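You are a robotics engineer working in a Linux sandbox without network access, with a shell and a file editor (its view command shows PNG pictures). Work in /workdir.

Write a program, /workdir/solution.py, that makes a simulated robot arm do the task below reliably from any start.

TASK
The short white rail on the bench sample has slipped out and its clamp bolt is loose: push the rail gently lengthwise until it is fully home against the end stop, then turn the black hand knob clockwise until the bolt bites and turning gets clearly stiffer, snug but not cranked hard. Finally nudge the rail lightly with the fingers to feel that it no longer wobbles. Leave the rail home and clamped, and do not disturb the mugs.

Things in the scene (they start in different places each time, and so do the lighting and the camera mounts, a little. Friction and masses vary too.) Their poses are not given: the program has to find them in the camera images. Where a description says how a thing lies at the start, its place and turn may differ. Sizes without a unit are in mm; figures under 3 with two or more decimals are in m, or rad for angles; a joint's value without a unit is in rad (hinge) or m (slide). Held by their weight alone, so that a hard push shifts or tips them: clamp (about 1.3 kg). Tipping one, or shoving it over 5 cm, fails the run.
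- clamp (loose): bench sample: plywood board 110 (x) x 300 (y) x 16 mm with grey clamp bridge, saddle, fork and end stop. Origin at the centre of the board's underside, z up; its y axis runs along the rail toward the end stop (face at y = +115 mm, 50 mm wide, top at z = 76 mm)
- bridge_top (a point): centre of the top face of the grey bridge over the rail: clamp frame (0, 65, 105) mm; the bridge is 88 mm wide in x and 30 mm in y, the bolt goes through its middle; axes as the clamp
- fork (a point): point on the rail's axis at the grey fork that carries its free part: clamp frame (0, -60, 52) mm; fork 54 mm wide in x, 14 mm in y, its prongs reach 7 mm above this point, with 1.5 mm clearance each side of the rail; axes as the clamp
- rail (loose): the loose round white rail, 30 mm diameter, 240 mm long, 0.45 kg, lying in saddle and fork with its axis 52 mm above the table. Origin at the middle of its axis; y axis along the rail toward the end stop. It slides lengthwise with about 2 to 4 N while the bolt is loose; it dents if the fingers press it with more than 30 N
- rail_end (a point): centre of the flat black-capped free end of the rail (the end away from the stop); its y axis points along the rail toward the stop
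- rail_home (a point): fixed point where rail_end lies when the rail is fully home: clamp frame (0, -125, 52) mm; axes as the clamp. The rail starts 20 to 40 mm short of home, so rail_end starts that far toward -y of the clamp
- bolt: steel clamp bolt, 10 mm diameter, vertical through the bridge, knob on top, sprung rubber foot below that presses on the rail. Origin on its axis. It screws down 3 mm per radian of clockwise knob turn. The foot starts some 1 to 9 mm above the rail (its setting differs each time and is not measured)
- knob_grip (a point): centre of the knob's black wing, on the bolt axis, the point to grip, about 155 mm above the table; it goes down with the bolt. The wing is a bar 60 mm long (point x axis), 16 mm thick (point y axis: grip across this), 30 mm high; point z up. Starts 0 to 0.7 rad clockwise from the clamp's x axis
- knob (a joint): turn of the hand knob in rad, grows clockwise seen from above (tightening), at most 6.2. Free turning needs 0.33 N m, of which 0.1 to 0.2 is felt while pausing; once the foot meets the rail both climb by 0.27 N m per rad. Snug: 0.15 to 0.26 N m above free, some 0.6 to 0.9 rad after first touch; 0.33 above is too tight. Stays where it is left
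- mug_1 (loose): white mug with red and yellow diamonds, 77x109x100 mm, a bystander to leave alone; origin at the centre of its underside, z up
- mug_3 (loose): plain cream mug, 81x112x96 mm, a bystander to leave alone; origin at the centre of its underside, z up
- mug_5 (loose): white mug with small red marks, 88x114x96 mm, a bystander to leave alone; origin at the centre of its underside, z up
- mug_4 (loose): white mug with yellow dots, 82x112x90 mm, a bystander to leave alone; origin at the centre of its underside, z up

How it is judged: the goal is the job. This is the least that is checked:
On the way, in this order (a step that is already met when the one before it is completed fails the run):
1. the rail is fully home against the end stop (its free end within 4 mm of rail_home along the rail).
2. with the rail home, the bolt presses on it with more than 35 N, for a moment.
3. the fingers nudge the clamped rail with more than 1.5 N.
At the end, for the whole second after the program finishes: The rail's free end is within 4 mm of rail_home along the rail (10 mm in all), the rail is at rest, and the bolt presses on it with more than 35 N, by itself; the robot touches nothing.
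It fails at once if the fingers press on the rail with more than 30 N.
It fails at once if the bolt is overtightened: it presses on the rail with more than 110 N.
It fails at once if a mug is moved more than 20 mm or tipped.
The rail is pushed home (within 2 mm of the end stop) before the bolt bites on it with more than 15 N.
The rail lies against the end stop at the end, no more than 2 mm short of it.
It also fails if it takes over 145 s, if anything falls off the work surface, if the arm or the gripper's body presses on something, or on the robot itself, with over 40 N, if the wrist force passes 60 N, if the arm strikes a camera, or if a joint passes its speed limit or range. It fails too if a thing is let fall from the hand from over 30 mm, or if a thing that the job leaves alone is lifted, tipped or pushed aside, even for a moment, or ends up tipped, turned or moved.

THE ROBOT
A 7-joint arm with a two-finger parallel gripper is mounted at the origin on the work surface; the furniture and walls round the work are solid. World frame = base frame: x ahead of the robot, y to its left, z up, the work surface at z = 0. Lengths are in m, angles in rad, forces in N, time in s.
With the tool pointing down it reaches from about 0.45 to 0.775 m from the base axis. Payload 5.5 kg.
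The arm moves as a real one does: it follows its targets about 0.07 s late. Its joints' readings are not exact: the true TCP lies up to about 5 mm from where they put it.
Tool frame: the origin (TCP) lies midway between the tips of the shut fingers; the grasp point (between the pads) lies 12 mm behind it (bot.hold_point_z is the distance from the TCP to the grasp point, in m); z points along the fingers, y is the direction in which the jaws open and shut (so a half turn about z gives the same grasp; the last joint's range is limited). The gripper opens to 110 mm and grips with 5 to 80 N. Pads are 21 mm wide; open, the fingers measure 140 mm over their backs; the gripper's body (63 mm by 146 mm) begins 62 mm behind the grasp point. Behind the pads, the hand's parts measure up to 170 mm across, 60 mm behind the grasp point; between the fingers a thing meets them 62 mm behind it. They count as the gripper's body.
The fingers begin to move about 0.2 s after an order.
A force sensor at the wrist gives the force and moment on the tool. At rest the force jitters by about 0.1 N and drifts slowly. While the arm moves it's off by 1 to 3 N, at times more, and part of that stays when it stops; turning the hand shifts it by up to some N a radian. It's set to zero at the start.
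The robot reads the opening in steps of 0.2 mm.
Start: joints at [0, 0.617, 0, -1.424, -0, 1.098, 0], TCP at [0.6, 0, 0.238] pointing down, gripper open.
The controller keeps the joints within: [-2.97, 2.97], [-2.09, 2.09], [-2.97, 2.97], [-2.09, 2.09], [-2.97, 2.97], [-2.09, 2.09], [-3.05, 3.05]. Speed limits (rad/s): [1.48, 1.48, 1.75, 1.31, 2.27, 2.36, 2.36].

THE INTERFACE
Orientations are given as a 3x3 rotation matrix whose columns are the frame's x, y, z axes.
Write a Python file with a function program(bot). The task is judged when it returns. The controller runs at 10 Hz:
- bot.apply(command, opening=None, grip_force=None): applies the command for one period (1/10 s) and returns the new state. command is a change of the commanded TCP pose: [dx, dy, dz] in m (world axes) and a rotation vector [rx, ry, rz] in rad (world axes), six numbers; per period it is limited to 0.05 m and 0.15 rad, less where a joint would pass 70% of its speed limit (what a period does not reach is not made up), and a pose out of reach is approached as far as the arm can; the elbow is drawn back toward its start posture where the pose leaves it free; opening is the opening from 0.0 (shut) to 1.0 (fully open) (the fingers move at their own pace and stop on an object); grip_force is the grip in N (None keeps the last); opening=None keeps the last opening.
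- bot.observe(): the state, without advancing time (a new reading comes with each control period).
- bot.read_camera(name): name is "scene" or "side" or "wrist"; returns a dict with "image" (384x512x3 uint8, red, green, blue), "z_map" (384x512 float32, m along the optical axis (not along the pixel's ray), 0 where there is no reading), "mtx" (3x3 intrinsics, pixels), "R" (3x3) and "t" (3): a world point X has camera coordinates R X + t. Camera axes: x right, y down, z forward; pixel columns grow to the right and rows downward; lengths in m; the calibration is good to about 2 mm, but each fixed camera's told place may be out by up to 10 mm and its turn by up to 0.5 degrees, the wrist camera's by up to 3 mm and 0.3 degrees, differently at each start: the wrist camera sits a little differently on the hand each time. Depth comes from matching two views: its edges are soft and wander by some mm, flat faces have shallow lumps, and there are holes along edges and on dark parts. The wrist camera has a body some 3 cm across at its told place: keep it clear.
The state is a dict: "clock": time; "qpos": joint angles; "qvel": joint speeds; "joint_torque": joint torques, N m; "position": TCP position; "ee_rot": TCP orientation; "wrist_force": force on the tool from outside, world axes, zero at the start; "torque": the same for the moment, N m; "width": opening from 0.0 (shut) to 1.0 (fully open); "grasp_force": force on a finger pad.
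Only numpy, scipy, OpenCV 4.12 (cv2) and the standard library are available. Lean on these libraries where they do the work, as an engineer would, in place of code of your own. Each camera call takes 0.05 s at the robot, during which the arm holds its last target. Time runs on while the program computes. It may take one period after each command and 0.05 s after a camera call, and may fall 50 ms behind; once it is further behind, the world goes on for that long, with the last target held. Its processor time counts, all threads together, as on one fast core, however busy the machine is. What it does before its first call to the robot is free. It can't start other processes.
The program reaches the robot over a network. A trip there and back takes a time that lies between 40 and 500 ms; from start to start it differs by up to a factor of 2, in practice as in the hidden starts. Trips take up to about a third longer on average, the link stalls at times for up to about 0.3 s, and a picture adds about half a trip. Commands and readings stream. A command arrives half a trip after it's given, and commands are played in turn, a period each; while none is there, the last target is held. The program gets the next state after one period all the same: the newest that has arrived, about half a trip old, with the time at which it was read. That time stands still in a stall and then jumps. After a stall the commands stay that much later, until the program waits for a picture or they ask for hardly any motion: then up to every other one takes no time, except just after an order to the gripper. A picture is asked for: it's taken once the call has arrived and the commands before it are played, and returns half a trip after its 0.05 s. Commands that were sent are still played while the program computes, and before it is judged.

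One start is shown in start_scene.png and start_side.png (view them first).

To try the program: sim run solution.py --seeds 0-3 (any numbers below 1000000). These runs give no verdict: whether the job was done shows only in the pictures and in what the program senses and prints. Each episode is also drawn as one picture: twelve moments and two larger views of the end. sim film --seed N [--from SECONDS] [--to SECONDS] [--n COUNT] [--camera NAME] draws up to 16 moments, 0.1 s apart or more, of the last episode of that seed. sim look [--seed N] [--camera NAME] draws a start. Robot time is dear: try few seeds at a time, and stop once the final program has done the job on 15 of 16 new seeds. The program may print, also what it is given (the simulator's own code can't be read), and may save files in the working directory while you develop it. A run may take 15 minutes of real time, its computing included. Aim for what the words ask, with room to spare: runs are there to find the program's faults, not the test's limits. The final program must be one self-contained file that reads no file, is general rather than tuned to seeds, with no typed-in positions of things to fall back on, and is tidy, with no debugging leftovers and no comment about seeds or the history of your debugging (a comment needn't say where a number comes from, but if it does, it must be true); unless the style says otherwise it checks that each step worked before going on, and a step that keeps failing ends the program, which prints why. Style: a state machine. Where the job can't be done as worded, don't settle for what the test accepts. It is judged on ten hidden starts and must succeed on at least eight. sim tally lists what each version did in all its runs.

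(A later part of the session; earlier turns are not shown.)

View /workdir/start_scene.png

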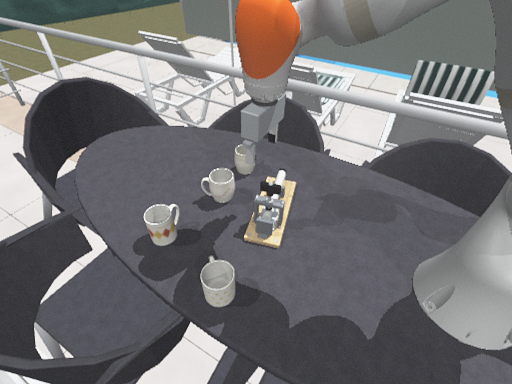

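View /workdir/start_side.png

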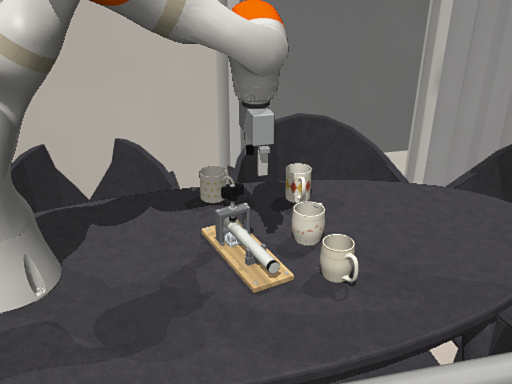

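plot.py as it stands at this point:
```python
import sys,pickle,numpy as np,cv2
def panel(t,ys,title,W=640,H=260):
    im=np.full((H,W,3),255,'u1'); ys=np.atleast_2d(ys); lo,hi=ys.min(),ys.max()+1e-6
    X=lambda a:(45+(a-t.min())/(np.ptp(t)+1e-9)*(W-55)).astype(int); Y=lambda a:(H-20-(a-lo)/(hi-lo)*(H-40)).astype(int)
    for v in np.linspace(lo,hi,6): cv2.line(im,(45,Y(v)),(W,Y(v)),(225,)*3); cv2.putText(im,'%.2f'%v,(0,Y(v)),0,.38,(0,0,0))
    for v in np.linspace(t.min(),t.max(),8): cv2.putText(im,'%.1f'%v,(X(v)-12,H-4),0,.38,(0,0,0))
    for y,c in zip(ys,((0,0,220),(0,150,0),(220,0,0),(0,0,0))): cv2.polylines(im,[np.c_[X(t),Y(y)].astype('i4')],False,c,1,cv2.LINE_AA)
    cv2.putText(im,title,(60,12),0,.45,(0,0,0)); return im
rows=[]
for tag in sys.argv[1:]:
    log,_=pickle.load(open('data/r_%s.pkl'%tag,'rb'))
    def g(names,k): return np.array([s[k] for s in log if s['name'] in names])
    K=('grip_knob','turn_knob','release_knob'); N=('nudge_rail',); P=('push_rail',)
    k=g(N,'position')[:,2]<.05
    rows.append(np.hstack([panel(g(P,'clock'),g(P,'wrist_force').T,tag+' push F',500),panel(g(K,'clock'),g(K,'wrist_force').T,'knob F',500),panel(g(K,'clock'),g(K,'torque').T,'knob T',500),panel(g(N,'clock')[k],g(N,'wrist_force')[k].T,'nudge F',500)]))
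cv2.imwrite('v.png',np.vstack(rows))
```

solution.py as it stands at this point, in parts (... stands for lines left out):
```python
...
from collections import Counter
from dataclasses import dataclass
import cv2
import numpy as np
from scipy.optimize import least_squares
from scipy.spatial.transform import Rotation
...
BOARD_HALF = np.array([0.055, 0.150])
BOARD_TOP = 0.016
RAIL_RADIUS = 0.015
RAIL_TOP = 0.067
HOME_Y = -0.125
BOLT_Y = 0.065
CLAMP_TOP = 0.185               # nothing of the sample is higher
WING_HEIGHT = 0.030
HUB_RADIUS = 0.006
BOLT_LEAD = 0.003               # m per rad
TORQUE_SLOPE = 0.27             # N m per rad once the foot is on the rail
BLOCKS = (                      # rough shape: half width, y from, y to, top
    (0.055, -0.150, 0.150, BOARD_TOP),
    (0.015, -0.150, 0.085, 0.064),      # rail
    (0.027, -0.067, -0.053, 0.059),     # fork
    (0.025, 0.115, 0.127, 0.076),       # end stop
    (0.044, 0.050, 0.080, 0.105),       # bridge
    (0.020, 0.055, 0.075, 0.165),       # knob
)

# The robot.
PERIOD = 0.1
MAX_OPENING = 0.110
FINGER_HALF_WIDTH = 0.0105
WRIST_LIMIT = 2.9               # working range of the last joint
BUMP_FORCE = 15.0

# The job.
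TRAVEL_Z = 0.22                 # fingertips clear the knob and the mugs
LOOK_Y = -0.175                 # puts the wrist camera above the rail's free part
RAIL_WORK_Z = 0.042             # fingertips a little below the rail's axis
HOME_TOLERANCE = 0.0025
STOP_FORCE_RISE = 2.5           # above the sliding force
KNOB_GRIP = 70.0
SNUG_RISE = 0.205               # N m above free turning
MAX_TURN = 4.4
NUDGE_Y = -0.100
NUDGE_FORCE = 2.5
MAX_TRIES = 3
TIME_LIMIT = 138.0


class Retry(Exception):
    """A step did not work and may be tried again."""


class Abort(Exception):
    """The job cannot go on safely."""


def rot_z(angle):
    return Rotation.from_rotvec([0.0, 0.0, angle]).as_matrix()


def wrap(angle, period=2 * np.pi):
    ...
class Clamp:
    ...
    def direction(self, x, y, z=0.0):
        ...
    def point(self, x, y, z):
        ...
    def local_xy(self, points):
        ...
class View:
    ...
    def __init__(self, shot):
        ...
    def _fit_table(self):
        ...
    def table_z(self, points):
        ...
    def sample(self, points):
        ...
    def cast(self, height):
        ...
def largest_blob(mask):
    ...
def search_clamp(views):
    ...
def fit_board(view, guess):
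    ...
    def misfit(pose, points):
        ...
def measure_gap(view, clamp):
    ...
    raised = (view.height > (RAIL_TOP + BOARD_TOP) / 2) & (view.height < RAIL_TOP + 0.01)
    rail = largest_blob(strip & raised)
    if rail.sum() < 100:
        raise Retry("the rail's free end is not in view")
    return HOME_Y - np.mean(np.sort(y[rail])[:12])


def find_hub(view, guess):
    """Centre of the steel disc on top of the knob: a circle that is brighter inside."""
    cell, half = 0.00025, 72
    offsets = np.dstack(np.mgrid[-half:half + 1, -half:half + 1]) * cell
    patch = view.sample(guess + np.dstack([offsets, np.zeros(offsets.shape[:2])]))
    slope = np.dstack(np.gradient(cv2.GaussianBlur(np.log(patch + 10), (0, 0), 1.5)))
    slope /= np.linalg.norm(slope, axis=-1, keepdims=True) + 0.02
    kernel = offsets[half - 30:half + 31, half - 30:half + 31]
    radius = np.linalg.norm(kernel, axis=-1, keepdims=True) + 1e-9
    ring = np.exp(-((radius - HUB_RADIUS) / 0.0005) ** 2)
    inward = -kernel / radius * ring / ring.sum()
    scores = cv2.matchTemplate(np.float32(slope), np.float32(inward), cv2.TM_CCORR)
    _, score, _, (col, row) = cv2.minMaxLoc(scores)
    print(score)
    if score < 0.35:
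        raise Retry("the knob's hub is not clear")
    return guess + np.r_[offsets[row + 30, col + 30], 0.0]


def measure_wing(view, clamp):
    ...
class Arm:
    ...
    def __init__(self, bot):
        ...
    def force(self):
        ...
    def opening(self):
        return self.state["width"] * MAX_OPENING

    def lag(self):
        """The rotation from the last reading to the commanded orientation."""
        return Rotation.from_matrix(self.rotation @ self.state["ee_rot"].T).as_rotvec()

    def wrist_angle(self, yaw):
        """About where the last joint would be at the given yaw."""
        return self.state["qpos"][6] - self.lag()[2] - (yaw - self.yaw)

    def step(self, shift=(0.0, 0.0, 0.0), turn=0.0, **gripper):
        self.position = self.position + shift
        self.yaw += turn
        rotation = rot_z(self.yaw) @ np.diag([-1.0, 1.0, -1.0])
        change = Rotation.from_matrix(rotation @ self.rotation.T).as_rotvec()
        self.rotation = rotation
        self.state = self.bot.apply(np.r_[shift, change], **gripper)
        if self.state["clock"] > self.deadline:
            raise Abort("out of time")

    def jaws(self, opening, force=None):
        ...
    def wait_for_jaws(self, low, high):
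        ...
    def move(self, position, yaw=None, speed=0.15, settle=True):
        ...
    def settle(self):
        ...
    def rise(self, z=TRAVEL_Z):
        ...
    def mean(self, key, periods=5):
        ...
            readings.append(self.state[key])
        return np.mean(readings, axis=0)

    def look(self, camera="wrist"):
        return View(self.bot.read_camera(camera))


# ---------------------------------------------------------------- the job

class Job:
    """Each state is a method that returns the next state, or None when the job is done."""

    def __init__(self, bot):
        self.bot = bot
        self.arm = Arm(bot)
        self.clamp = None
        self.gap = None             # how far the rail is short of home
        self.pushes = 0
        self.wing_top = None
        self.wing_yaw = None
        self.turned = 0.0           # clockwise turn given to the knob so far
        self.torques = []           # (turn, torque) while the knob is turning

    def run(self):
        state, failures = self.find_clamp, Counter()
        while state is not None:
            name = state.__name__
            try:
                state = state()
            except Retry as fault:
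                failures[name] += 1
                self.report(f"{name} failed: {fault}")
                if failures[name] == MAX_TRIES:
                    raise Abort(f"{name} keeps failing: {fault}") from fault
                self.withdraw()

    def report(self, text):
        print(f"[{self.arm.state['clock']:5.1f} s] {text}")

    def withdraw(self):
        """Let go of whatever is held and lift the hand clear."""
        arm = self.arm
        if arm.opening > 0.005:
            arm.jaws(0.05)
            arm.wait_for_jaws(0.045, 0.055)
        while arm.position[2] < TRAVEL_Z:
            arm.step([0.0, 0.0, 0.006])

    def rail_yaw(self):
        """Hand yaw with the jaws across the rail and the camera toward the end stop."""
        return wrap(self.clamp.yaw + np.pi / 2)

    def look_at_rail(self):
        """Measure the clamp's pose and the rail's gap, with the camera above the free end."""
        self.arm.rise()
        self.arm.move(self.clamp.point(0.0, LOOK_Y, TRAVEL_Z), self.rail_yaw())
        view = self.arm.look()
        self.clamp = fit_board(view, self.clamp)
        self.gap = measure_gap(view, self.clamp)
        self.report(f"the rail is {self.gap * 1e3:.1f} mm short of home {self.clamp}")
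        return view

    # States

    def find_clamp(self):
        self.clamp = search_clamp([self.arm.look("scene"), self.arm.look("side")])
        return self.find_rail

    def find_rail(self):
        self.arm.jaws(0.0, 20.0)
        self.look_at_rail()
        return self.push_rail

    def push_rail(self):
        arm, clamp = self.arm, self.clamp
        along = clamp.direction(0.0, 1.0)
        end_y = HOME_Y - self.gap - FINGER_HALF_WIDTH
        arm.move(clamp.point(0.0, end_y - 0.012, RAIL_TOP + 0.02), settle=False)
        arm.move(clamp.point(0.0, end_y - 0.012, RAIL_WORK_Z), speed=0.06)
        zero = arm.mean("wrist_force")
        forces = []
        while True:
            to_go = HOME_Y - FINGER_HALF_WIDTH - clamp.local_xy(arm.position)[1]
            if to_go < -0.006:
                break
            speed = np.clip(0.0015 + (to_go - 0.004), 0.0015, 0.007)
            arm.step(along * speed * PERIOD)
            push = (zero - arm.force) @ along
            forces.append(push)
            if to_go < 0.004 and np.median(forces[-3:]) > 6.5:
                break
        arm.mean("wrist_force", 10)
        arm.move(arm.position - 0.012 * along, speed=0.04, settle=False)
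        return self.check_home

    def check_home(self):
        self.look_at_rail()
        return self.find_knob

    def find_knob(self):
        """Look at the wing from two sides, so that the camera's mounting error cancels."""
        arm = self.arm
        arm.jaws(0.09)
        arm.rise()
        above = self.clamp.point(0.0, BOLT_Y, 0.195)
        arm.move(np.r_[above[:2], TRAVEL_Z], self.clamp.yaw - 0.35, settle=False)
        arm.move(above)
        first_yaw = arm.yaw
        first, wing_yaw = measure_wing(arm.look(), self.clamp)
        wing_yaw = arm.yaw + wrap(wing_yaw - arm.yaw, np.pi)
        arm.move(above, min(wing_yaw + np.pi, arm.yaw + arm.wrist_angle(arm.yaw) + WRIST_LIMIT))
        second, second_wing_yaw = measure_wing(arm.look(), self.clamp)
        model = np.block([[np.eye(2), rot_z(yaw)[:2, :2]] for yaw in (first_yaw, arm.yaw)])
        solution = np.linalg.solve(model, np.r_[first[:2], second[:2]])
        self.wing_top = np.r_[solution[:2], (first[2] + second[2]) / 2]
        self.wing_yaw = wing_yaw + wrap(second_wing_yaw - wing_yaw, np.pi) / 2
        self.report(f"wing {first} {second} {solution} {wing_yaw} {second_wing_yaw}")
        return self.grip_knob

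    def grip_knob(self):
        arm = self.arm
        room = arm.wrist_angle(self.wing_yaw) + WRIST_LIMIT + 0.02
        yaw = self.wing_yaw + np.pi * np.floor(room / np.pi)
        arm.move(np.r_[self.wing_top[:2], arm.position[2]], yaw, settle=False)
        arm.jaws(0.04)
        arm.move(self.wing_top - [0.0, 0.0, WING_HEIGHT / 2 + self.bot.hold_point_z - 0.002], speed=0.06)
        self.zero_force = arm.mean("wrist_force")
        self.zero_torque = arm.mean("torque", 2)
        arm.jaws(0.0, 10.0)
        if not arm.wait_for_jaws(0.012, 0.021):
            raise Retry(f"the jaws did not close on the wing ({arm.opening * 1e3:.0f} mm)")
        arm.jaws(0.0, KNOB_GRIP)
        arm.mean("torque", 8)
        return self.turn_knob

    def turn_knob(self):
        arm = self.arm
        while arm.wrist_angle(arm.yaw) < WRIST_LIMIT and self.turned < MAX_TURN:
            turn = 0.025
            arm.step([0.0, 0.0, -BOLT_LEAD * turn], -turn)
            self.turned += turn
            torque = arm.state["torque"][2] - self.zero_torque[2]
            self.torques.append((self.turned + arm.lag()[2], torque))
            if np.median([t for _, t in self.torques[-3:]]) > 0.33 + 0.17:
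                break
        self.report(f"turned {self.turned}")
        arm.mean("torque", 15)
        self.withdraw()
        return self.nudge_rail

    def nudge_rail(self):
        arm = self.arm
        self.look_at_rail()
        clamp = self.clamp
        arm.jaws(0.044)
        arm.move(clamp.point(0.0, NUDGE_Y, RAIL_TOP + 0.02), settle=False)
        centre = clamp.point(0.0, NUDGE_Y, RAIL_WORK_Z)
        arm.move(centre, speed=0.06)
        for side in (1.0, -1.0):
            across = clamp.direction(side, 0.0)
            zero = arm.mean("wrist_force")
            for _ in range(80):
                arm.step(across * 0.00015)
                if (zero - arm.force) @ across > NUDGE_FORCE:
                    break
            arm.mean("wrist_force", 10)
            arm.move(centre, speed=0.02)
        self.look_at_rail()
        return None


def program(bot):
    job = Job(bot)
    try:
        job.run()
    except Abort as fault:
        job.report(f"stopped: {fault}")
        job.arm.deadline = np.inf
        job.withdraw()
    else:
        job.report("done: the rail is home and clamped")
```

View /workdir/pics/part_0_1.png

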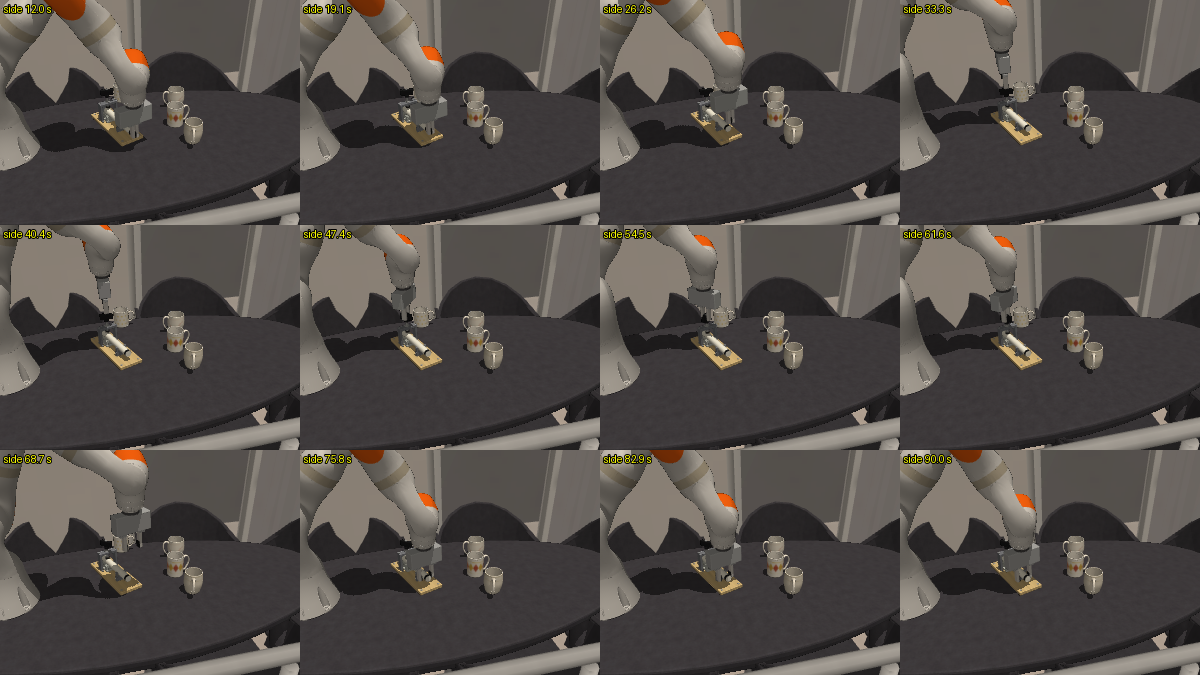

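```bash
cd /workdir; python - <<'E'
s=open('solution.py').read()
s=s.replace("    print(score)\n","")
a=s.index("# The robot."); b=s.index("class Retry")
s=s[:a]+'''# The robot.
PERIOD = 0.1
MAX_OPENING = 0.110
FINGER_HALF_WIDTH = 0.0105
WRIST_LIMIT = 2.87              # working range of the last joint
BUMP_FORCE = 15.0

# The job.
TRAVEL_Z = 0.22                 # fingertips clear the knob and the mugs
HOVER_Z = 0.195                 # fingertips just above the knob
RAIL_WORK_Z = 0.044             # fingertips a little below the rail's axis
LOOK_Y = -0.175                 # puts the wrist camera above the rail's free part
STOP_FORCE_RISE = 1.6           # above the sliding force: the rail has met the stop
MAX_PUSH_FORCE = 12.0
HOME_TOLERANCE = 0.0028         # what the camera can tell apart from home
KNOB_GRIP = 70.0
STEADYING_FORCE = 14.0          # down on the knob, so that the board does not spin
YIELD_RATE = 2e-5               # m/s per N: the hand gives way to loads from the knob
SNUG_RISE = 0.205               # N m above free turning
MAX_TURN = 4.5
NUDGE_Y = -0.088
NUDGE_OPENING = 0.042
NUDGE_FORCE = 2.0
MAX_PLAY = 0.0015
MAX_TRIES = 3
TIME_LIMIT = 138.0


'''+s[b:]
s=s.replace("TORQUE_SLOPE =","FREE_TORQUE = 0.33\nTORQUE_SLOPE =")
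s=s.replace('''def find_hub(''','''def way_is_clear(view, clamp, gap):
    """Whether nothing tall stands where the fingers go down behind the rail."""
    x, y = np.moveaxis(clamp.local_xy(view.points), -1, 0)
    lane = (abs(x) < 0.025) & (y > HOME_Y - gap - 0.04) & (y < HOME_Y)
    return np.sum(lane & (view.height > RAIL_TOP + 0.01) & (view.height < 0.12)) < 40


def find_hub(''')
a=s.index("    def wrist_angle"); b=s.index("    def step")
s=s[:a]+'''    def yaw_for_wrist(self, angle):
        """The yaw that puts the last joint at the given angle once the elbow is at rest."""
        return np.arctan2(self.position[1], self.position[0]) - angle

'''+s[b:]
a=s.index("# ---------------------------------------------------------------- the job")
s=s[:a]+'''# ---------------------------------------------------------------- the job

class Job:
    """Each state is a method that returns the next state, or None when the job is done."""

    def __init__(self, bot):
        self.arm = Arm(bot)
        self.grasp_depth = bot.hold_point_z
        self.clamp = None
        self.gap = None             # how far the rail is short of home
        self.stop_felt = False
        self.wing_top = None
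        self.wing_yaw = None
        self.zero_force = None      # wrist readings just before gripping the knob
        self.zero_torque = None
        self.turned = 0.0           # clockwise turn given to the knob so far
        self.free_torques = []      # readings from before the foot can have met the rail

    def run(self):
        resume_from = {
            self.find_rail: self.find_clamp,
            self.push_rail: self.find_rail,
            self.check_home: self.find_rail,
            self.grip_knob: self.find_knob,
            self.turn_knob: self.find_knob,
        }
        state, failures = self.find_clamp, Counter()
        while state is not None:
            try:
                state = state()
            except Retry as fault:
                failures[state] += 1
                if failures[state] == MAX_TRIES:
                    raise Abort(f"{state.__name__} keeps failing: {fault}") from fault
                self.report(f"{state.__name__} failed: {fault}")
                self.withdraw()
                state = resume_from.get(state, state)

    def report(self, text):
        print(f"[{self.arm.state['clock']:5.1f} s] {text}")

    def withdraw(self):
        """Let go of whatever is held and lift the hand clear."""
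        arm = self.arm
        if arm.opening > 0.005:
            arm.jaws(0.05)
            arm.wait_for_jaws(0.035, 0.055)
        while arm.position[2] < TRAVEL_Z:
            arm.step([0.0, 0.0, 0.006])

    def look_at_rail(self):
        """Measure the clamp's pose and the rail's gap from above the free end.

        This leaves the jaws across the rail and the wrist camera toward the end stop.
        """
        arm = self.arm
        arm.rise()
        arm.move(self.clamp.point(0.0, LOOK_Y, TRAVEL_Z), wrap(self.clamp.yaw + np.pi / 2))
        gaps = []
        for _ in range(2):
            view = arm.look()
            self.clamp = fit_board(view, self.clamp)
            gaps.append(measure_gap(view, self.clamp))
        self.gap = np.mean(gaps)
        return view

    def yield_to_knob(self):
        """One period's shift that eases side loads and keeps up the steadying force."""
        load = self.arm.force - self.zero_force
        if np.linalg.norm(load) > STEADYING_FORCE + 2 * BUMP_FORCE:
            raise Retry("the knob binds in the hand")
        return YIELD_RATE * PERIOD * (load - [0.0, 0.0, STEADYING_FORCE])

    def knob_torque(self):
        """The torque that turns the bolt, including what pressing on the screw adds."""
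        pressing = self.arm.force[2] - self.zero_force[2]
        return self.arm.state["torque"][2] - self.zero_torque[2] + BOLT_LEAD * pressing

    def free_torque(self):
        if len(self.free_torques) < 4:
            return FREE_TORQUE
        return np.clip(np.median(self.free_torques), FREE_TORQUE - 0.03, FREE_TORQUE + 0.03)

    def press_sideways(self, across, centre):
        """Lean one finger on the rail and come back; returns how far the hand went."""
        arm = self.arm
        zero = arm.mean("wrist_force")
        clearance = arm.opening / 2 - RAIL_RADIUS
        forces, places = [], []
        while (travel := (arm.position - centre) @ across) < clearance + 0.007:
            arm.step(across * PERIOD * (0.003 if travel < clearance - 0.004 else 0.001))
            forces.append((zero - arm.force) @ across)
            places.append((arm.state["position"] - centre) @ across)
            if len(forces) >= 3 and np.median(forces[-3:]) > NUDGE_FORCE:
                arm.move(centre, speed=0.02)
                return places[-2]
        arm.move(centre, speed=0.02)
        raise Retry(f"the rail gave way to a nudge of {np.median(forces[-5:]):.1f} N")

    # States

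    def find_clamp(self):
        self.clamp = search_clamp([self.arm.look("scene"), self.arm.look("side")])
        return self.find_rail

    def find_rail(self):
        self.arm.jaws(0.0, 20.0)
        view = self.look_at_rail()
        if not way_is_clear(view, self.clamp, self.gap):
            raise Retry("something stands behind the rail's free end")
        self.report(f"the rail is {self.gap * 1e3:.1f} mm short of home")
        return self.push_rail

    def push_rail(self):
        """Push the free end with the side of the shut fingers until the stop is felt."""
        arm, clamp = self.arm, self.clamp
        along = clamp.direction(0.0, 1.0)
        goal_y = HOME_Y - FINGER_HALF_WIDTH
        start_y = goal_y - max(self.gap, 0.0) - 0.012
        arm.move(clamp.point(0.0, start_y, RAIL_TOP + 0.02), settle=False)
        arm.move(clamp.point(0.0, start_y, RAIL_WORK_Z), speed=0.06)
        zero = arm.mean("wrist_force")
        forces, self.stop_felt = [], False
        while not self.stop_felt and (to_go := goal_y - clamp.local_xy(arm.position)[1]) > -0.005:
            arm.step(along * PERIOD * np.interp(to_go, [0.005, 0.010], [0.0012, 0.007]))
            forces.append((zero - arm.force) @ along)
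            if forces[-1] > MAX_PUSH_FORCE:
                break
            if to_go < 0.007 and len(forces) > 8:
                sliding = np.median(forces[-18:-3])
                self.stop_felt = min(forces[-2:]) > sliding + STOP_FORCE_RISE
        arm.move(arm.position - 0.010 * along, speed=0.04, settle=False)
        self.report(f"pushed with {np.median(forces):.1f} N, at the end {forces[-1]:.1f} N")
        return self.check_home

    def check_home(self):
        self.look_at_rail()
        if self.gap > (HOME_TOLERANCE if self.stop_felt else HOME_TOLERANCE / 2):
            raise Retry(f"the rail is still {self.gap * 1e3:.1f} mm short of home")
        self.report(f"the rail is home (gap seen {self.gap * 1e3:.1f} mm, "
                    f"stop {'felt' if self.stop_felt else 'not felt'})")
        return self.find_knob

    def find_knob(self):
        """Look at the wing from opposite sides, so that the camera's mounting error cancels."""
        arm = self.arm
        arm.jaws(0.09)
        above = self.clamp.point(0.0, BOLT_Y, HOVER_Z)
        yaw = np.arctan2(above[1], above[0]) + WRIST_LIMIT - np.pi
        arm.move(np.r_[above[:2], TRAVEL_Z], yaw, settle=False)
        arm.move(above)
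        top_a, yaw_a = measure_wing(arm.look(), self.clamp)
        arm.move(above, yaw + np.pi)
        top_b, yaw_b = measure_wing(arm.look(), self.clamp)
        mismatch = wrap(yaw_b - yaw_a, np.pi)
        if np.linalg.norm(top_a - top_b) > 0.014 or abs(mismatch) > 0.15:
            raise Retry("the two views of the knob disagree")
        self.wing_top = (top_a + top_b) / 2
        self.wing_yaw = yaw_a + mismatch / 2
        return self.grip_knob

    def grip_knob(self):
        """Grip across the wing, with the wrist wound back as far as it will go."""
        arm = self.arm
        wound_back = arm.yaw_for_wrist(-WRIST_LIMIT)
        arm.jaws(0.04)
        arm.move(np.r_[self.wing_top[:2], arm.position[2]],
                 wound_back - (wound_back - self.wing_yaw) % np.pi, settle=False)
        arm.move(self.wing_top - [0.0, 0.0, WING_HEIGHT / 2 + self.grasp_depth - 0.002], speed=0.06)
        self.zero_force = arm.mean("wrist_force")
        self.zero_torque = arm.mean("torque", 2)
        arm.jaws(0.0, 10.0)
        if not arm.wait_for_jaws(0.012, 0.021):
            raise Retry(f"the jaws did not close on the wing ({arm.opening * 1e3:.0f} mm)")
        arm.jaws(0.0, KNOB_GRIP)
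        for _ in range(18):
            arm.step(self.yield_to_knob())
        return self.turn_knob

    def turn_knob(self):
        """Turn clockwise, following the screw down, until the torque says snug."""
        arm = self.arm
        start_yaw, torques, rise, stiff_turn = arm.yaw, [], 0.0, 0.0
        while True:
            # Turning that is already ordered but not yet in the readings still adds torque.
            ahead = -arm.lag()[2]
            if rise + TORQUE_SLOPE * ahead >= SNUG_RISE and rise > SNUG_RISE / 2:
                break
            if stiff_turn > 1.0 or self.turned > MAX_TURN:
                raise Abort(f"the knob does not get snug ({rise:.2f} N m above free turning)")
            if arm.yaw < arm.yaw_for_wrist(WRIST_LIMIT):
                self.report(f"the wrist is at its end after {self.turned:.2f} rad: gripping again")
                self.withdraw()
                return self.find_knob
            if not 0.012 < arm.opening < 0.021:
                raise Retry("the wing slipped in the jaws")

            biting = rise > 0.05
            turn = PERIOD * (0.15 if biting else 0.25)
            arm.step(self.yield_to_knob() - [0.0, 0.0, BOLT_LEAD * turn], -turn)
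            self.turned += turn
            stiff_turn += turn * biting
            torques.append(self.knob_torque())
            felt_turn = start_yaw - arm.yaw + arm.lag()[2]
            if felt_turn > 0.08 and self.turned + arm.lag()[2] < 0.3:
                self.free_torques.append(torques[-1])
            rise = np.median(torques[-3:]) - self.free_torque()

        for _ in range(8):
            arm.step(self.yield_to_knob())
            torques.append(self.knob_torque())
        rise = np.sort(torques[-10:])[-2] - self.free_torque()
        self.report(f"the knob is snug after {self.turned:.2f} rad: {rise:.3f} N m above "
                    f"the {self.free_torque():.3f} N m of free turning")
        self.withdraw()
        return self.nudge_rail

    def nudge_rail(self):
        """Straddle the rail and press it lightly from each side to measure its play."""
        arm = self.arm
        arm.jaws(NUDGE_OPENING, 20.0)
        self.look_at_rail()
        centre = self.clamp.point(0.0, NUDGE_Y, RAIL_WORK_Z)
        arm.move(self.clamp.point(0.0, NUDGE_Y, RAIL_TOP + 0.02), settle=False)
        arm.move(centre, speed=0.06)
        span = sum(self.press_sideways(self.clamp.direction(side, 0.0), centre) for side in (1, -1))
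        play = span - (arm.opening - 2 * RAIL_RADIUS)
        if play > MAX_PLAY:
            raise Retry(f"the rail wobbles by {play * 1e3:.1f} mm")
        self.report(f"the rail is firm: {play * 1e3:.1f} mm of play at {NUDGE_FORCE:.0f} N")
        return self.check_result

    def check_result(self):
        self.look_at_rail()
        if self.gap > HOME_TOLERANCE:
            raise Retry(f"the clamped rail is {self.gap * 1e3:.1f} mm short of home")
        self.report(f"done: the rail is home (gap seen {self.gap * 1e3:.1f} mm) and clamped")
        return None


def program(bot):
    job = Job(bot)
    try:
        job.run()
    except Abort as fault:
        job.report(f"stopped: {fault}")
        job.arm.deadline = np.inf
        job.withdraw()
'''
open('solution.py','w').write(s)
w=open('wrap.txt').read()
w=w.replace("def program(bot):","""_look=Job.look_at_rail
def _l(s):
    v=_look(s); c=s.clamp; print('    clamp %.1f %.1f %.3f gap %.1f r_end %.3f'%(c.x*1e3,c.y*1e3,c.yaw,s.gap*1e3,np.hypot(*c.point(0,-.18,0)[:2]))); return v
Job.look_at_rail=_l
def program(bot):""")
open('wrap.txt','w').write(w)
E
cat solution.py wrap.txt > dev.py; time sim run dev.py --seeds 3-6 | tee out.txt; python plot.py $(grep -oP 'tag \K\d+' out.txt)
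```

View /workdir/v.png

```text
seed 3: ran (85.79 s, 0.42 s of it while the program computed)
  peaks (forces smoothed over 0.04 s; joint_speed as a share of its limit): {'wrist_N': 15.66, 'joint_speed': 0.56}
  printed:
        clamp 551.2 69.9 0.067 gap 31.1 r_end 0.574
    [  4.3 s] the rail is 31.1 mm short of home
    [ 18.2 s] pushed with 1.0 N, at the end 4.3 N
        clamp 552.4 70.2 0.054 gap 0.0 r_end 0.573
    [ 21.3 s] the rail is home (gap seen 0.0 mm, stop felt)
    [ 53.2 s] the knob is snug after 3.18 rad: 0.217 N m above the 0.346 N m of free turning
        clamp 551.0 70.3 0.063 gap -0.1 r_end 0.573
    [ 79.0 s] the rail is firm: 0.1 mm of play at 2 N
        clamp 551.9 70.1 0.063 gap 0.8 r_end 0.574
    [ 82.8 s] done: the rail is home (gap seen 0.8 mm) and clamped
    tag 540441
seed 4: ran (84.21 s, 0.17 s of it while the program computed)
  peaks (forces smoothed over 0.04 s; joint_speed as a share of its limit): {'wrist_N': 14.59, 'joint_speed': 0.47}
  printed:
        clamp 593.6 -58.8 -0.342 gap 32.1 r_end 0.580
    [  4.8 s] the rail is 32.1 mm short of home
    [ 19.4 s] pushed with 1.4 N, at the end 4.8 N
        clamp 593.9 -58.9 -0.341 gap 0.7 r_end 0.581
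    [ 22.6 s] the rail is home (gap seen 0.7 mm, stop felt)
    [ 51.6 s] the knob is snug after 2.21 rad: 0.209 N m above the 0.346 N m of free turning
        clamp 593.8 -58.0 -0.337 gap 1.4 r_end 0.581
    [ 77.4 s] the rail is firm: 0.0 mm of play at 2 N
        clamp 594.0 -58.9 -0.343 gap 0.6 r_end 0.580
    [ 81.2 s] done: the rail is home (gap seen 0.6 mm) and clamped
    tag 549341
seed 5: ran (82.84 s, 0.33 s of it while the program computed)
  peaks (forces smoothed over 0.04 s; joint_speed as a share of its limit): {'wrist_N': 17.01, 'joint_speed': 0.47}
  printed:
        clamp 446.4 32.2 -0.178 gap 32.2 r_end 0.439
    [  5.0 s] the rail is 32.2 mm short of home
    [ 18.2 s] pushed with 1.5 N, at the end 6.0 N
        clamp 446.4 33.0 -0.177 gap 1.1 r_end 0.439
    [ 21.4 s] the rail is home (gap seen 1.1 mm, stop felt)
    [ 49.2 s] the knob is snug after 1.96 rad: 0.210 N m above the 0.347 N m of free turning
        clamp 446.4 32.9 -0.178 gap 0.6 r_end 0.439
    [ 75.7 s] the rail is firm: 0.0 mm of play at 2 N
        clamp 446.1 32.8 -0.179 gap 0.1 r_end 0.439
    [ 79.5 s] done: the rail is home (gap seen 0.1 mm) and clamped
    tag 567766
seed 6: ran (87.49 s, 0.34 s of it while the program computed)
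  peaks (forces smoothed over 0.04 s; joint_speed as a share of its limit): {'wrist_N': 16.9, 'joint_speed': 0.57}
  printed:
        clamp 502.6 -41.3 -0.111 gap 26.6 r_end 0.531
    [  5.0 s] the rail is 26.6 mm short of home
    [ 18.8 s] pushed with 1.4 N, at the end 5.0 N
        clamp 502.8 -41.0 -0.109 gap 0.5 r_end 0.531
    [ 22.1 s] the rail is home (gap seen 0.5 mm, stop felt)
    [ 54.7 s] the knob is snug after 3.28 rad: 0.215 N m above the 0.352 N m of free turning
        clamp 502.3 -40.6 -0.099 gap 0.2 r_end 0.532
    [ 80.8 s] the rail is firm: 0.2 mm of play at 2 N
        clamp 502.2 -40.9 -0.106 gap 0.8 r_end 0.531
    [ 84.5 s] done: the rail is home (gap seen 0.8 mm) and clamped
    tag 570435
seed 3 drawn, picture: /workdir/pics/film_16_3.png
seed 4 drawn, picture: /workdir/pics/film_16_4.png
seed 5 drawn, picture: /workdir/pics/film_16_5.png
seed 6 drawn, picture: /workdir/pics/film_16_6.png
4 run

real	1m27.028s
user	0m0.040s
sys	0m0.007s
```

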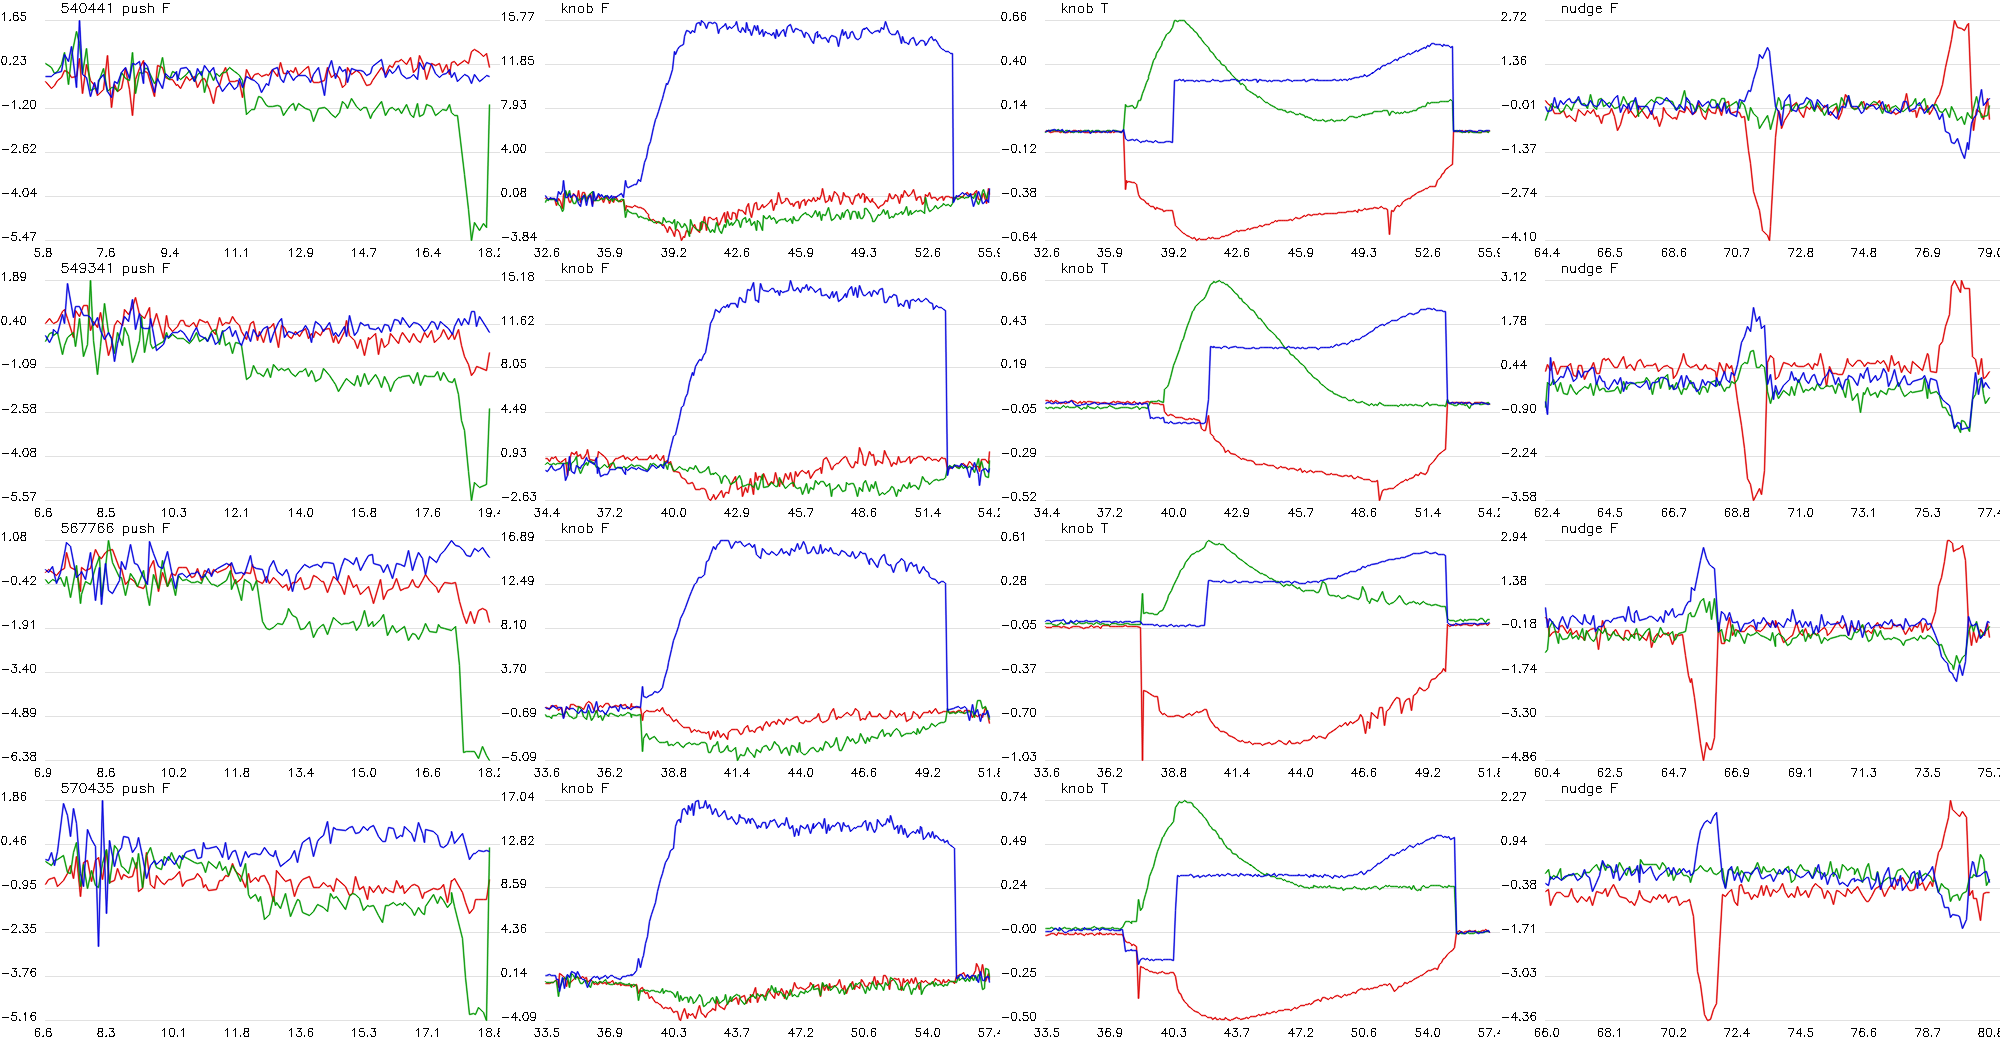

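```bash
cd /workdir; cat > knee.py <<'E'
import sys,pickle,numpy as np
from scipy.optimize import least_squares
for tag in sys.argv[1:]:
    log,_=pickle.load(open('data/r_%s.pkl'%tag,'rb'))
    segs=[];prev=''
    for s in log:
        if s['name']=='turn_knob' and s['width']<.19:
            if prev!='turn_knob': segs.append([])
            segs[-1].append(s)
        prev=s['name']
    A=[];T=[];off=0
    for g in segs:
        a=-np.unwrap([np.arctan2(-s['ee_rot'][0,1],s['ee_rot'][1,1]) for s in g]); a-=a[0]
        t=np.array([s['torque'][2]+.003*s['wrist_force'][2] for s in g]); k=(a>.08)&(a<a[-1]-.01); A+=list(a[k]+off);T+=list(t[k]); off+=a[-1]
    if not A: continue
    A=np.array(A);T=np.array(T)
    r=least_squares(lambda p:p[0]+p[2]*np.maximum(A-p[1],0)-T,[.33,off-.7,.27]).x
    print(tag,'grips',len(segs),'total %.2f touch %.2f past %.2f slope %.3f'%(off,r[1],off-r[1],r[2]),'max|q7| %.2f max|q4| %.2f'%tuple(np.abs([s['qpos'] for s in log]).max(0)[[6,3]]))
E
python knee.py $(grep -oP 'tag \K\d+' out.txt)
cat solution.py > q.py; cat >> q.py <<'E'
def program(bot):
    c=search_clamp([View(bot.read_camera('scene')),View(bot.read_camera('side'))])
    print('C %.3f %.3f %.2f rend %.3f rknob %.3f'%(c.x,c.y,c.yaw,np.hypot(*c.point(0,-.18,0)[:2]),np.hypot(*c.point(0,.065,0)[:2])))
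E
sim run q.py --seeds 100-135 | grep -E '^ +C |rror' | sort -k6
cat solution.py > q.py; cat >> q.py <<'E'
def program(bot):
    j=Job(bot); j.find_clamp(); j.find_rail(); j.push_rail()
    try: j.nudge_rail()
    except Retry as e: print('LOOSE',e)
E
sim run q.py --seeds 3-4
```

```text
540441 grips 1 total 3.18 touch 2.43 past 0.75 slope 0.277 max|q7| 2.73 max|q4| 1.67
549341 grips 1 total 2.21 touch 1.49 past 0.73 slope 0.281 max|q7| 2.74 max|q4| 1.58
567766 grips 1 total 1.96 touch 1.19 past 0.77 slope 0.279 max|q7| 2.72 max|q4| 2.05
570435 grips 1 total 3.28 touch 2.51 past 0.78 slope 0.280 max|q7| 2.73 max|q4| 1.82
    C 0.463 -0.053 -0.42 rend 0.446 rknob 0.489
    C 0.458 0.012 -0.10 rend 0.469 rknob 0.471
    C 0.427 0.032 0.10 rend 0.470 rknob 0.432
    C 0.438 0.052 0.10 rend 0.474 rknob 0.446
    C 0.498 -0.083 -0.42 rend 0.491 rknob 0.524
    C 0.542 0.127 -0.21 rend 0.507 rknob 0.588
    C 0.478 0.052 0.10 rend 0.512 rknob 0.485
    C 0.443 -0.047 0.21 rend 0.529 rknob 0.429
    C 0.473 -0.098 -0.10 rend 0.531 rknob 0.480
    C 0.522 -0.013 -0.10 rend 0.539 rknob 0.532
    C 0.583 0.047 -0.31 rend 0.541 rknob 0.612
    C 0.537 -0.088 -0.31 rend 0.547 rknob 0.558
    C 0.478 -0.042 0.21 rend 0.559 rknob 0.464
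    C 0.463 -0.042 0.31 rend 0.560 rknob 0.443
    C 0.603 0.042 -0.31 rend 0.562 rknob 0.631
    C 0.507 -0.098 0.00 rend 0.578 rknob 0.509
    C 0.522 0.137 0.31 rend 0.579 rknob 0.541
    C 0.537 -0.078 -0.10 rend 0.579 rknob 0.544
    C 0.502 0.007 0.31 rend 0.582 rknob 0.487
    C 0.547 0.122 0.21 rend 0.587 rknob 0.565
    C 0.478 -0.063 0.42 rend 0.596 rknob 0.451
    C 0.522 0.027 0.31 rend 0.596 rknob 0.510
    C 0.583 0.047 0.00 rend 0.597 rknob 0.593
    C 0.628 -0.008 -0.31 rend 0.599 rknob 0.650
    C 0.473 -0.148 0.31 rend 0.617 rknob 0.460
    C 0.642 0.042 -0.21 rend 0.620 rknob 0.665
    C 0.642 0.002 -0.21 rend 0.629 rknob 0.659
    C 0.613 -0.128 -0.10 rend 0.668 rknob 0.622
    C 0.588 -0.113 0.10 rend 0.673 rknob 0.583
    C 0.573 -0.083 0.31 rend 0.677 rknob 0.553
    C 0.603 -0.103 0.10 rend 0.682 rknob 0.597
    C 0.642 -0.118 -0.10 rend 0.691 rknob 0.651
    C 0.682 0.057 0.00 rend 0.693 rknob 0.693
    C 0.658 -0.047 0.00 rend 0.696 rknob 0.658
    C 0.618 -0.078 0.21 rend 0.702 rknob 0.604
    C 0.578 -0.118 0.42 rend 0.709 rknob 0.554
seed 3: ran (46.23 s, 0.31 s of it while the program computed)
  peaks (forces smoothed over 0.04 s; joint_speed as a share of its limit): {'wrist_N': 5.39, 'joint_speed': 0.5}
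  printed:
    [  4.2 s] the rail is 31.1 mm short of home
    [ 18.3 s] pushed with 1.1 N, at the end 4.2 N
    LOOSE the rail wobbles by 3.3 mm
seed 4: ran (47.18 s, 0.3 s of it while the program computed)
  peaks (forces smoothed over 0.04 s; joint_speed as a share of its limit): {'wrist_N': 5.48, 'joint_speed': 0.38}
  printed:
    [  5.1 s] the rail is 32.7 mm short of home
    [ 20.1 s] pushed with 1.2 N, at the end 4.2 N
    LOOSE the rail wobbles by 2.1 mm
seed 3 drawn, picture: /workdir/pics/film_54_3.png
seed 4 drawn, picture: /workdir/pics/film_54_4.png
2 run
```

```bash
cd /workdir; python - <<'E'
import pickle,numpy as np
log,_=pickle.load(open('data/r_567766.pkl','rb'))
for s in sorted(log,key=lambda s:s['qpos'][3])[:600:100]:
    p=s['position']; print(s['name'],s['qpos'][3].round(3),p.round(3),np.hypot(np.hypot(*p[:2]),p[2]+.284-.36).round(4))
s=open('solution.py').read()
s=s.replace("BUMP_FORCE = 15.0\n","""SHOULDER = np.array([0.0, 0.0, 0.36])
HAND_LENGTH = 0.284             # from the wrist's centre to the TCP
MIN_WRIST_REACH = 0.423         # from the shoulder, with the elbow just short of its limit
BUMP_FORCE = 15.0
""")
s=s.replace("MAX_PLAY = 0.0015","MAX_PLAY = 0.0012")
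s=s.replace("rotation = rot_z(self.yaw) @ np.diag","rotation = self.lean() @ rot_z(self.yaw) @ np.diag")
s=s.replace('''    def step(self''','''    def lean(self):
        """Close to the base, tip the hand so that the elbow need not fold past its limit."""
        reach = np.linalg.norm(self.position + [0.0, 0.0, HAND_LENGTH] - SHOULDER)
        axis = np.cross([0.0, 0.0, 1.0], self.position)
        angle = max(MIN_WRIST_REACH - reach, 0.0) / HAND_LENGTH
        return Rotation.from_rotvec(angle * axis / np.linalg.norm(axis)).as_matrix()

    def step(self''')
open('solution.py','w').write(s)
E
cat solution.py > q.py; cat >> q.py <<'E'
def _p(bot):
    global MIN_WRIST_REACH, WRIST_LIMIT
    j=Job(bot); MIN_WRIST_REACH=.47
    j.find_clamp(); j.find_rail(); j.push_rail(); j.check_home(); print(j.arm.state['qpos'],j.arm.state['ee_rot'][:,2])
    MIN_WRIST_REACH=.423
    j.arm.move(j.arm.position,settle=True)
    j.find_knob(); j.grip_knob(); WRIST_LIMIT=-(j.arm.yaw-j.arm.yaw_for_wrist(0))+1.5
    n=j.turn_knob(); WRIST_LIMIT=2.87; print(n.__name__)
    j.find_knob(); j.grip_knob(); j.turn_knob()
    MIN_WRIST_REACH=.47
    j.nudge_rail(); print(j.arm.state['qpos'],j.arm.state['ee_rot'][:,2]); j.check_result()
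program=_p
E
cat wrap.txt >> q.py; sed -i "s/f.f_back.f_code.co_name=='run' and 'failures' in f.f_back.f_locals/f.f_back.f_code.co_name=='_p'/" q.py
sim run q.py --seeds 5 | tee out.txt; python knee.py $(grep -oP 'tag \K\d+' out.txt); python plot.py $(grep -oP 'tag \K\d+' out.txt)
```

View /workdir/v.png

```text
nudge_rail -2.046 [ 0.423 -0.052  0.041] 0.4277
nudge_rail -2.023 [ 0.431 -0.054  0.044] 0.4352
push_rail -2.016 [ 0.418 -0.124  0.041] 0.4376
nudge_rail -2.008 [ 0.436 -0.055  0.041] 0.4405
nudge_rail -1.951 [ 0.416 -0.139  0.217] 0.4604
turn_knob -1.924 [0.456 0.092 0.14 ] 0.4695
seed 5: ran (104.04 s, 0.31 s of it while the program computed)
  peaks (forces smoothed over 0.04 s; joint_speed as a share of its limit): {'wrist_N': 17.24, 'joint_speed': 0.47}
  printed:
        clamp 446.2 32.1 -0.180 gap 32.2 r_end 0.439
    [  5.0 s] the rail is 32.2 mm short of home
    [ 18.2 s] pushed with 1.5 N, at the end 5.3 N
        clamp 445.9 32.9 -0.172 gap 1.0 r_end 0.440
    [ 21.4 s] the rail is home (gap seen 1.0 mm, stop felt)
    [-3.27945488e-01  3.40636041e-01  2.86411972e-03 -1.92376328e+00
     -1.25963094e-03  9.12390547e-01 -1.71525258e+00] [-0.03335621  0.01120616 -0.9993807 ]
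    [ 46.6 s] the wrist is at its end after 1.52 rad: gripping again
    find_knob
    [ 70.1 s] the knob is snug after 1.90 rad: 0.202 N m above the 0.339 N m of free turning
        clamp 446.2 32.7 -0.179 gap 0.5 r_end 0.439
    [ 96.8 s] the rail is firm: 0.7 mm of play at 2 N
    [-1.23821235e-01  7.25134279e-01 -9.24666444e-04 -1.92185541e+00
      1.05368046e-03  6.18078413e-01 -1.52461832e+00] [-0.1222077   0.0152976  -0.99238665]
        clamp 446.4 32.5 -0.182 gap 0.3 r_end 0.438
    [100.7 s] done: the rail is home (gap seen 0.3 mm) and clamped
    tag 567766
seed 5 drawn, picture: /workdir/pics/film_55_5.png
1 run
567766 grips 2 total 1.90 touch 1.20 past 0.71 slope 0.271 max|q7| 2.75 max|q4| 1.96
```

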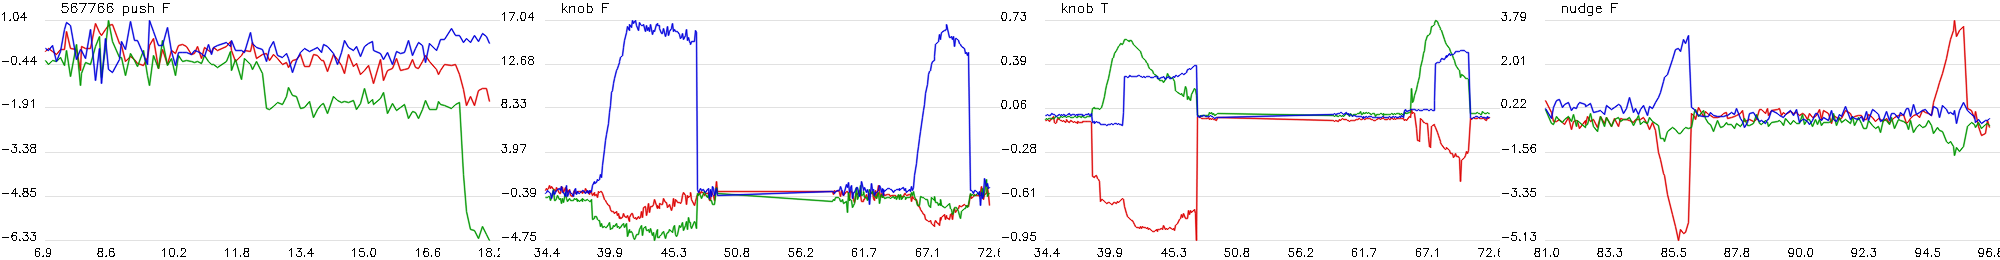

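```bash
cd /workdir; python - <<'E'
s=open('solution.py').read()
s=s.replace("sliding = np.median(forces[-18:-3])","sliding = max(np.median(forces[-18:-3]), MIN_SLIDING_FORCE)")
s=s.replace("STOP_FORCE_RISE = 1.6 ","MIN_SLIDING_FORCE = 1.3         # so that meeting the rail is not taken for the stop\nSTOP_FORCE_RISE = 1.6 ")
s=s.replace('''            if rise + TORQUE_SLOPE * ahead >= SNUG_RISE and rise > SNUG_RISE / 2:
''','''            wrist_at_end = arm.yaw < arm.yaw_for_wrist(WRIST_LIMIT)
            wanted = LEAST_SNUG_RISE if wrist_at_end else SNUG_RISE
            if rise + TORQUE_SLOPE * ahead >= wanted and rise > wanted / 2:
''')
s=s.replace("            if arm.yaw < arm.yaw_for_wrist(WRIST_LIMIT):\n","            if wrist_at_end:\n")
s=s.replace("MAX_TURN =","LEAST_SNUG_RISE = 0.175         # snug enough not to need another grip\nMOST_SNUG_RISE = 0.26\nMAX_TURN =")
s=s.replace('''        self.report(f"the knob is snug after {self.turned:.2f} rad: {rise:.3f} N m above "
                    f"the {self.free_torque():.3f} N m of free turning")
''','''        if rise < LEAST_SNUG_RISE - 0.025:
            raise Retry(f"the knob is only {rise:.3f} N m above free turning")
        self.report(f"the knob is {'snug' if rise < MOST_SNUG_RISE else 'tighter than snug'} "
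                    f"after {self.turned:.2f} rad: {rise:.3f} N m above free turning")
''')
open('solution.py','w').write(s)
E
sim run solution.py --seeds 200-207
```

```text
seed 200: ran (88.05 s, 0.35 s of it while the program computed)
  peaks (forces smoothed over 0.04 s; joint_speed as a share of its limit): {'wrist_N': 14.58, 'joint_speed': 0.49}
  printed:
    [  4.3 s] the rail is 29.4 mm short of home
    [ 17.9 s] pushed with 0.9 N, at the end 4.5 N
    [ 21.2 s] the rail is home (gap seen -0.3 mm, stop felt)
    [ 54.4 s] the knob is snug after 3.14 rad: 0.212 N m above free turning
    [ 80.9 s] the rail is firm: 0.0 mm of play at 2 N
    [ 84.8 s] done: the rail is home (gap seen 0.7 mm) and clamped
seed 201: ran (76.11 s, 0.31 s of it while the program computed)
  peaks (forces smoothed over 0.04 s; joint_speed as a share of its limit): {'wrist_N': 16.74, 'joint_speed': 0.56}
  printed:
    [  4.5 s] the rail is 29.3 mm short of home
    [ 18.1 s] pushed with 1.1 N, at the end 4.8 N
    [ 21.1 s] the rail is home (gap seen 0.7 mm, stop felt)
    [ 45.1 s] the knob is snug after 1.40 rad: 0.207 N m above free turning
    [ 69.9 s] the rail is firm: 0.2 mm of play at 2 N
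    [ 73.5 s] done: the rail is home (gap seen 0.3 mm) and clamped
seed 202: ran (85.47 s, 0.29 s of it while the program computed)
  peaks (forces smoothed over 0.04 s; joint_speed as a share of its limit): {'wrist_N': 15.75, 'joint_speed': 0.56}
  printed:
    [  4.9 s] the rail is 32.0 mm short of home
    [ 20.4 s] pushed with 1.2 N, at the end 5.1 N
    [ 23.4 s] the rail is home (gap seen -0.6 mm, stop felt)
    [ 52.6 s] the knob is snug after 1.98 rad: 0.216 N m above free turning
    [ 79.3 s] the rail is firm: 0.2 mm of play at 2 N
    [ 82.9 s] done: the rail is home (gap seen 0.3 mm) and clamped
seed 203: ran (84.64 s, 0.3 s of it while the program computed)
  peaks (forces smoothed over 0.04 s; joint_speed as a share of its limit): {'wrist_N': 15.23, 'joint_speed': 0.47}
  printed:
    [  4.8 s] the rail is 22.2 mm short of home
    [ 19.4 s] pushed with 1.0 N, at the end 4.4 N
    [ 22.6 s] the rail is home (gap seen 1.1 mm, stop felt)
    [ 50.2 s] the knob is snug after 1.64 rad: 0.203 N m above free turning
    [ 77.3 s] the rail is firm: -0.0 mm of play at 2 N
    [ 81.2 s] done: the rail is home (gap seen 0.4 mm) and clamped
seed 204: ran (78.12 s, 0.29 s of it while the program computed)
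  peaks (forces smoothed over 0.04 s; joint_speed as a share of its limit): {'wrist_N': 14.24, 'joint_speed': 0.52}
  printed:
    [  3.6 s] the rail is 35.9 mm short of home
    [ 19.1 s] pushed with 1.1 N, at the end 5.5 N
    [ 22.0 s] the rail is home (gap seen -0.4 mm, stop felt)
    [ 47.6 s] the knob is snug after 1.74 rad: 0.215 N m above free turning
    [ 72.0 s] the rail is firm: 0.1 mm of play at 2 N
    [ 75.6 s] done: the rail is home (gap seen -0.1 mm) and clamped
seed 205: ran (84.86 s, 0.29 s of it while the program computed)
  peaks (forces smoothed over 0.04 s; joint_speed as a share of its limit): {'wrist_N': 17.05, 'joint_speed': 0.47}
  printed:
    [  5.1 s] the rail is 37.0 mm short of home
    [ 19.2 s] pushed with 1.4 N, at the end 5.2 N
    [ 22.5 s] the rail is home (gap seen -0.1 mm, stop felt)
    [ 50.7 s] the knob is snug after 1.72 rad: 0.205 N m above free turning
    [ 77.7 s] the rail is firm: -0.0 mm of play at 2 N
    [ 81.6 s] done: the rail is home (gap seen 0.3 mm) and clamped
seed 206: ran (82.36 s, 0.32 s of it while the program computed)
  peaks (forces smoothed over 0.04 s; joint_speed as a share of its limit): {'wrist_N': 17.51, 'joint_speed': 0.48}
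  printed:
    [  4.9 s] the rail is 37.6 mm short of home
    [ 19.4 s] pushed with 1.1 N, at the end 4.7 N
    [ 22.5 s] the rail is home (gap seen 1.5 mm, stop felt)
    [ 49.5 s] the knob is snug after 1.78 rad: 0.213 N m above free turning
    [ 75.5 s] the rail is firm: 0.0 mm of play at 2 N
    [ 79.3 s] done: the rail is home (gap seen 0.2 mm) and clamped
seed 207: ran (78.73 s, 0.32 s of it while the program computed)
  peaks (forces smoothed over 0.04 s; joint_speed as a share of its limit): {'wrist_N': 17.33, 'joint_speed': 0.5}
  printed:
    [  4.5 s] the rail is 30.5 mm short of home
    [ 16.9 s] pushed with 1.0 N, at the end 4.9 N
    [ 20.1 s] the rail is home (gap seen 0.3 mm, stop felt)
    [ 46.0 s] the knob is snug after 1.51 rad: 0.207 N m above free turning
    [ 71.8 s] the rail is firm: -0.0 mm of play at 2 N
    [ 75.6 s] done: the rail is home (gap seen 0.4 mm) and clamped
seed 200 drawn, picture: /workdir/pics/film_63_200.png
seed 201 drawn, picture: /workdir/pics/film_63_201.png
seed 202 drawn, picture: /workdir/pics/film_63_202.png
seed 203 drawn, picture: /workdir/pics/film_63_203.png
seed 204 drawn, picture: /workdir/pics/film_63_204.png
seed 205 drawn, picture: /workdir/pics/film_63_205.png
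seed 206 drawn, picture: /workdir/pics/film_63_206.png
seed 207 drawn, picture: /workdir/pics/film_63_207.png
8 run
```

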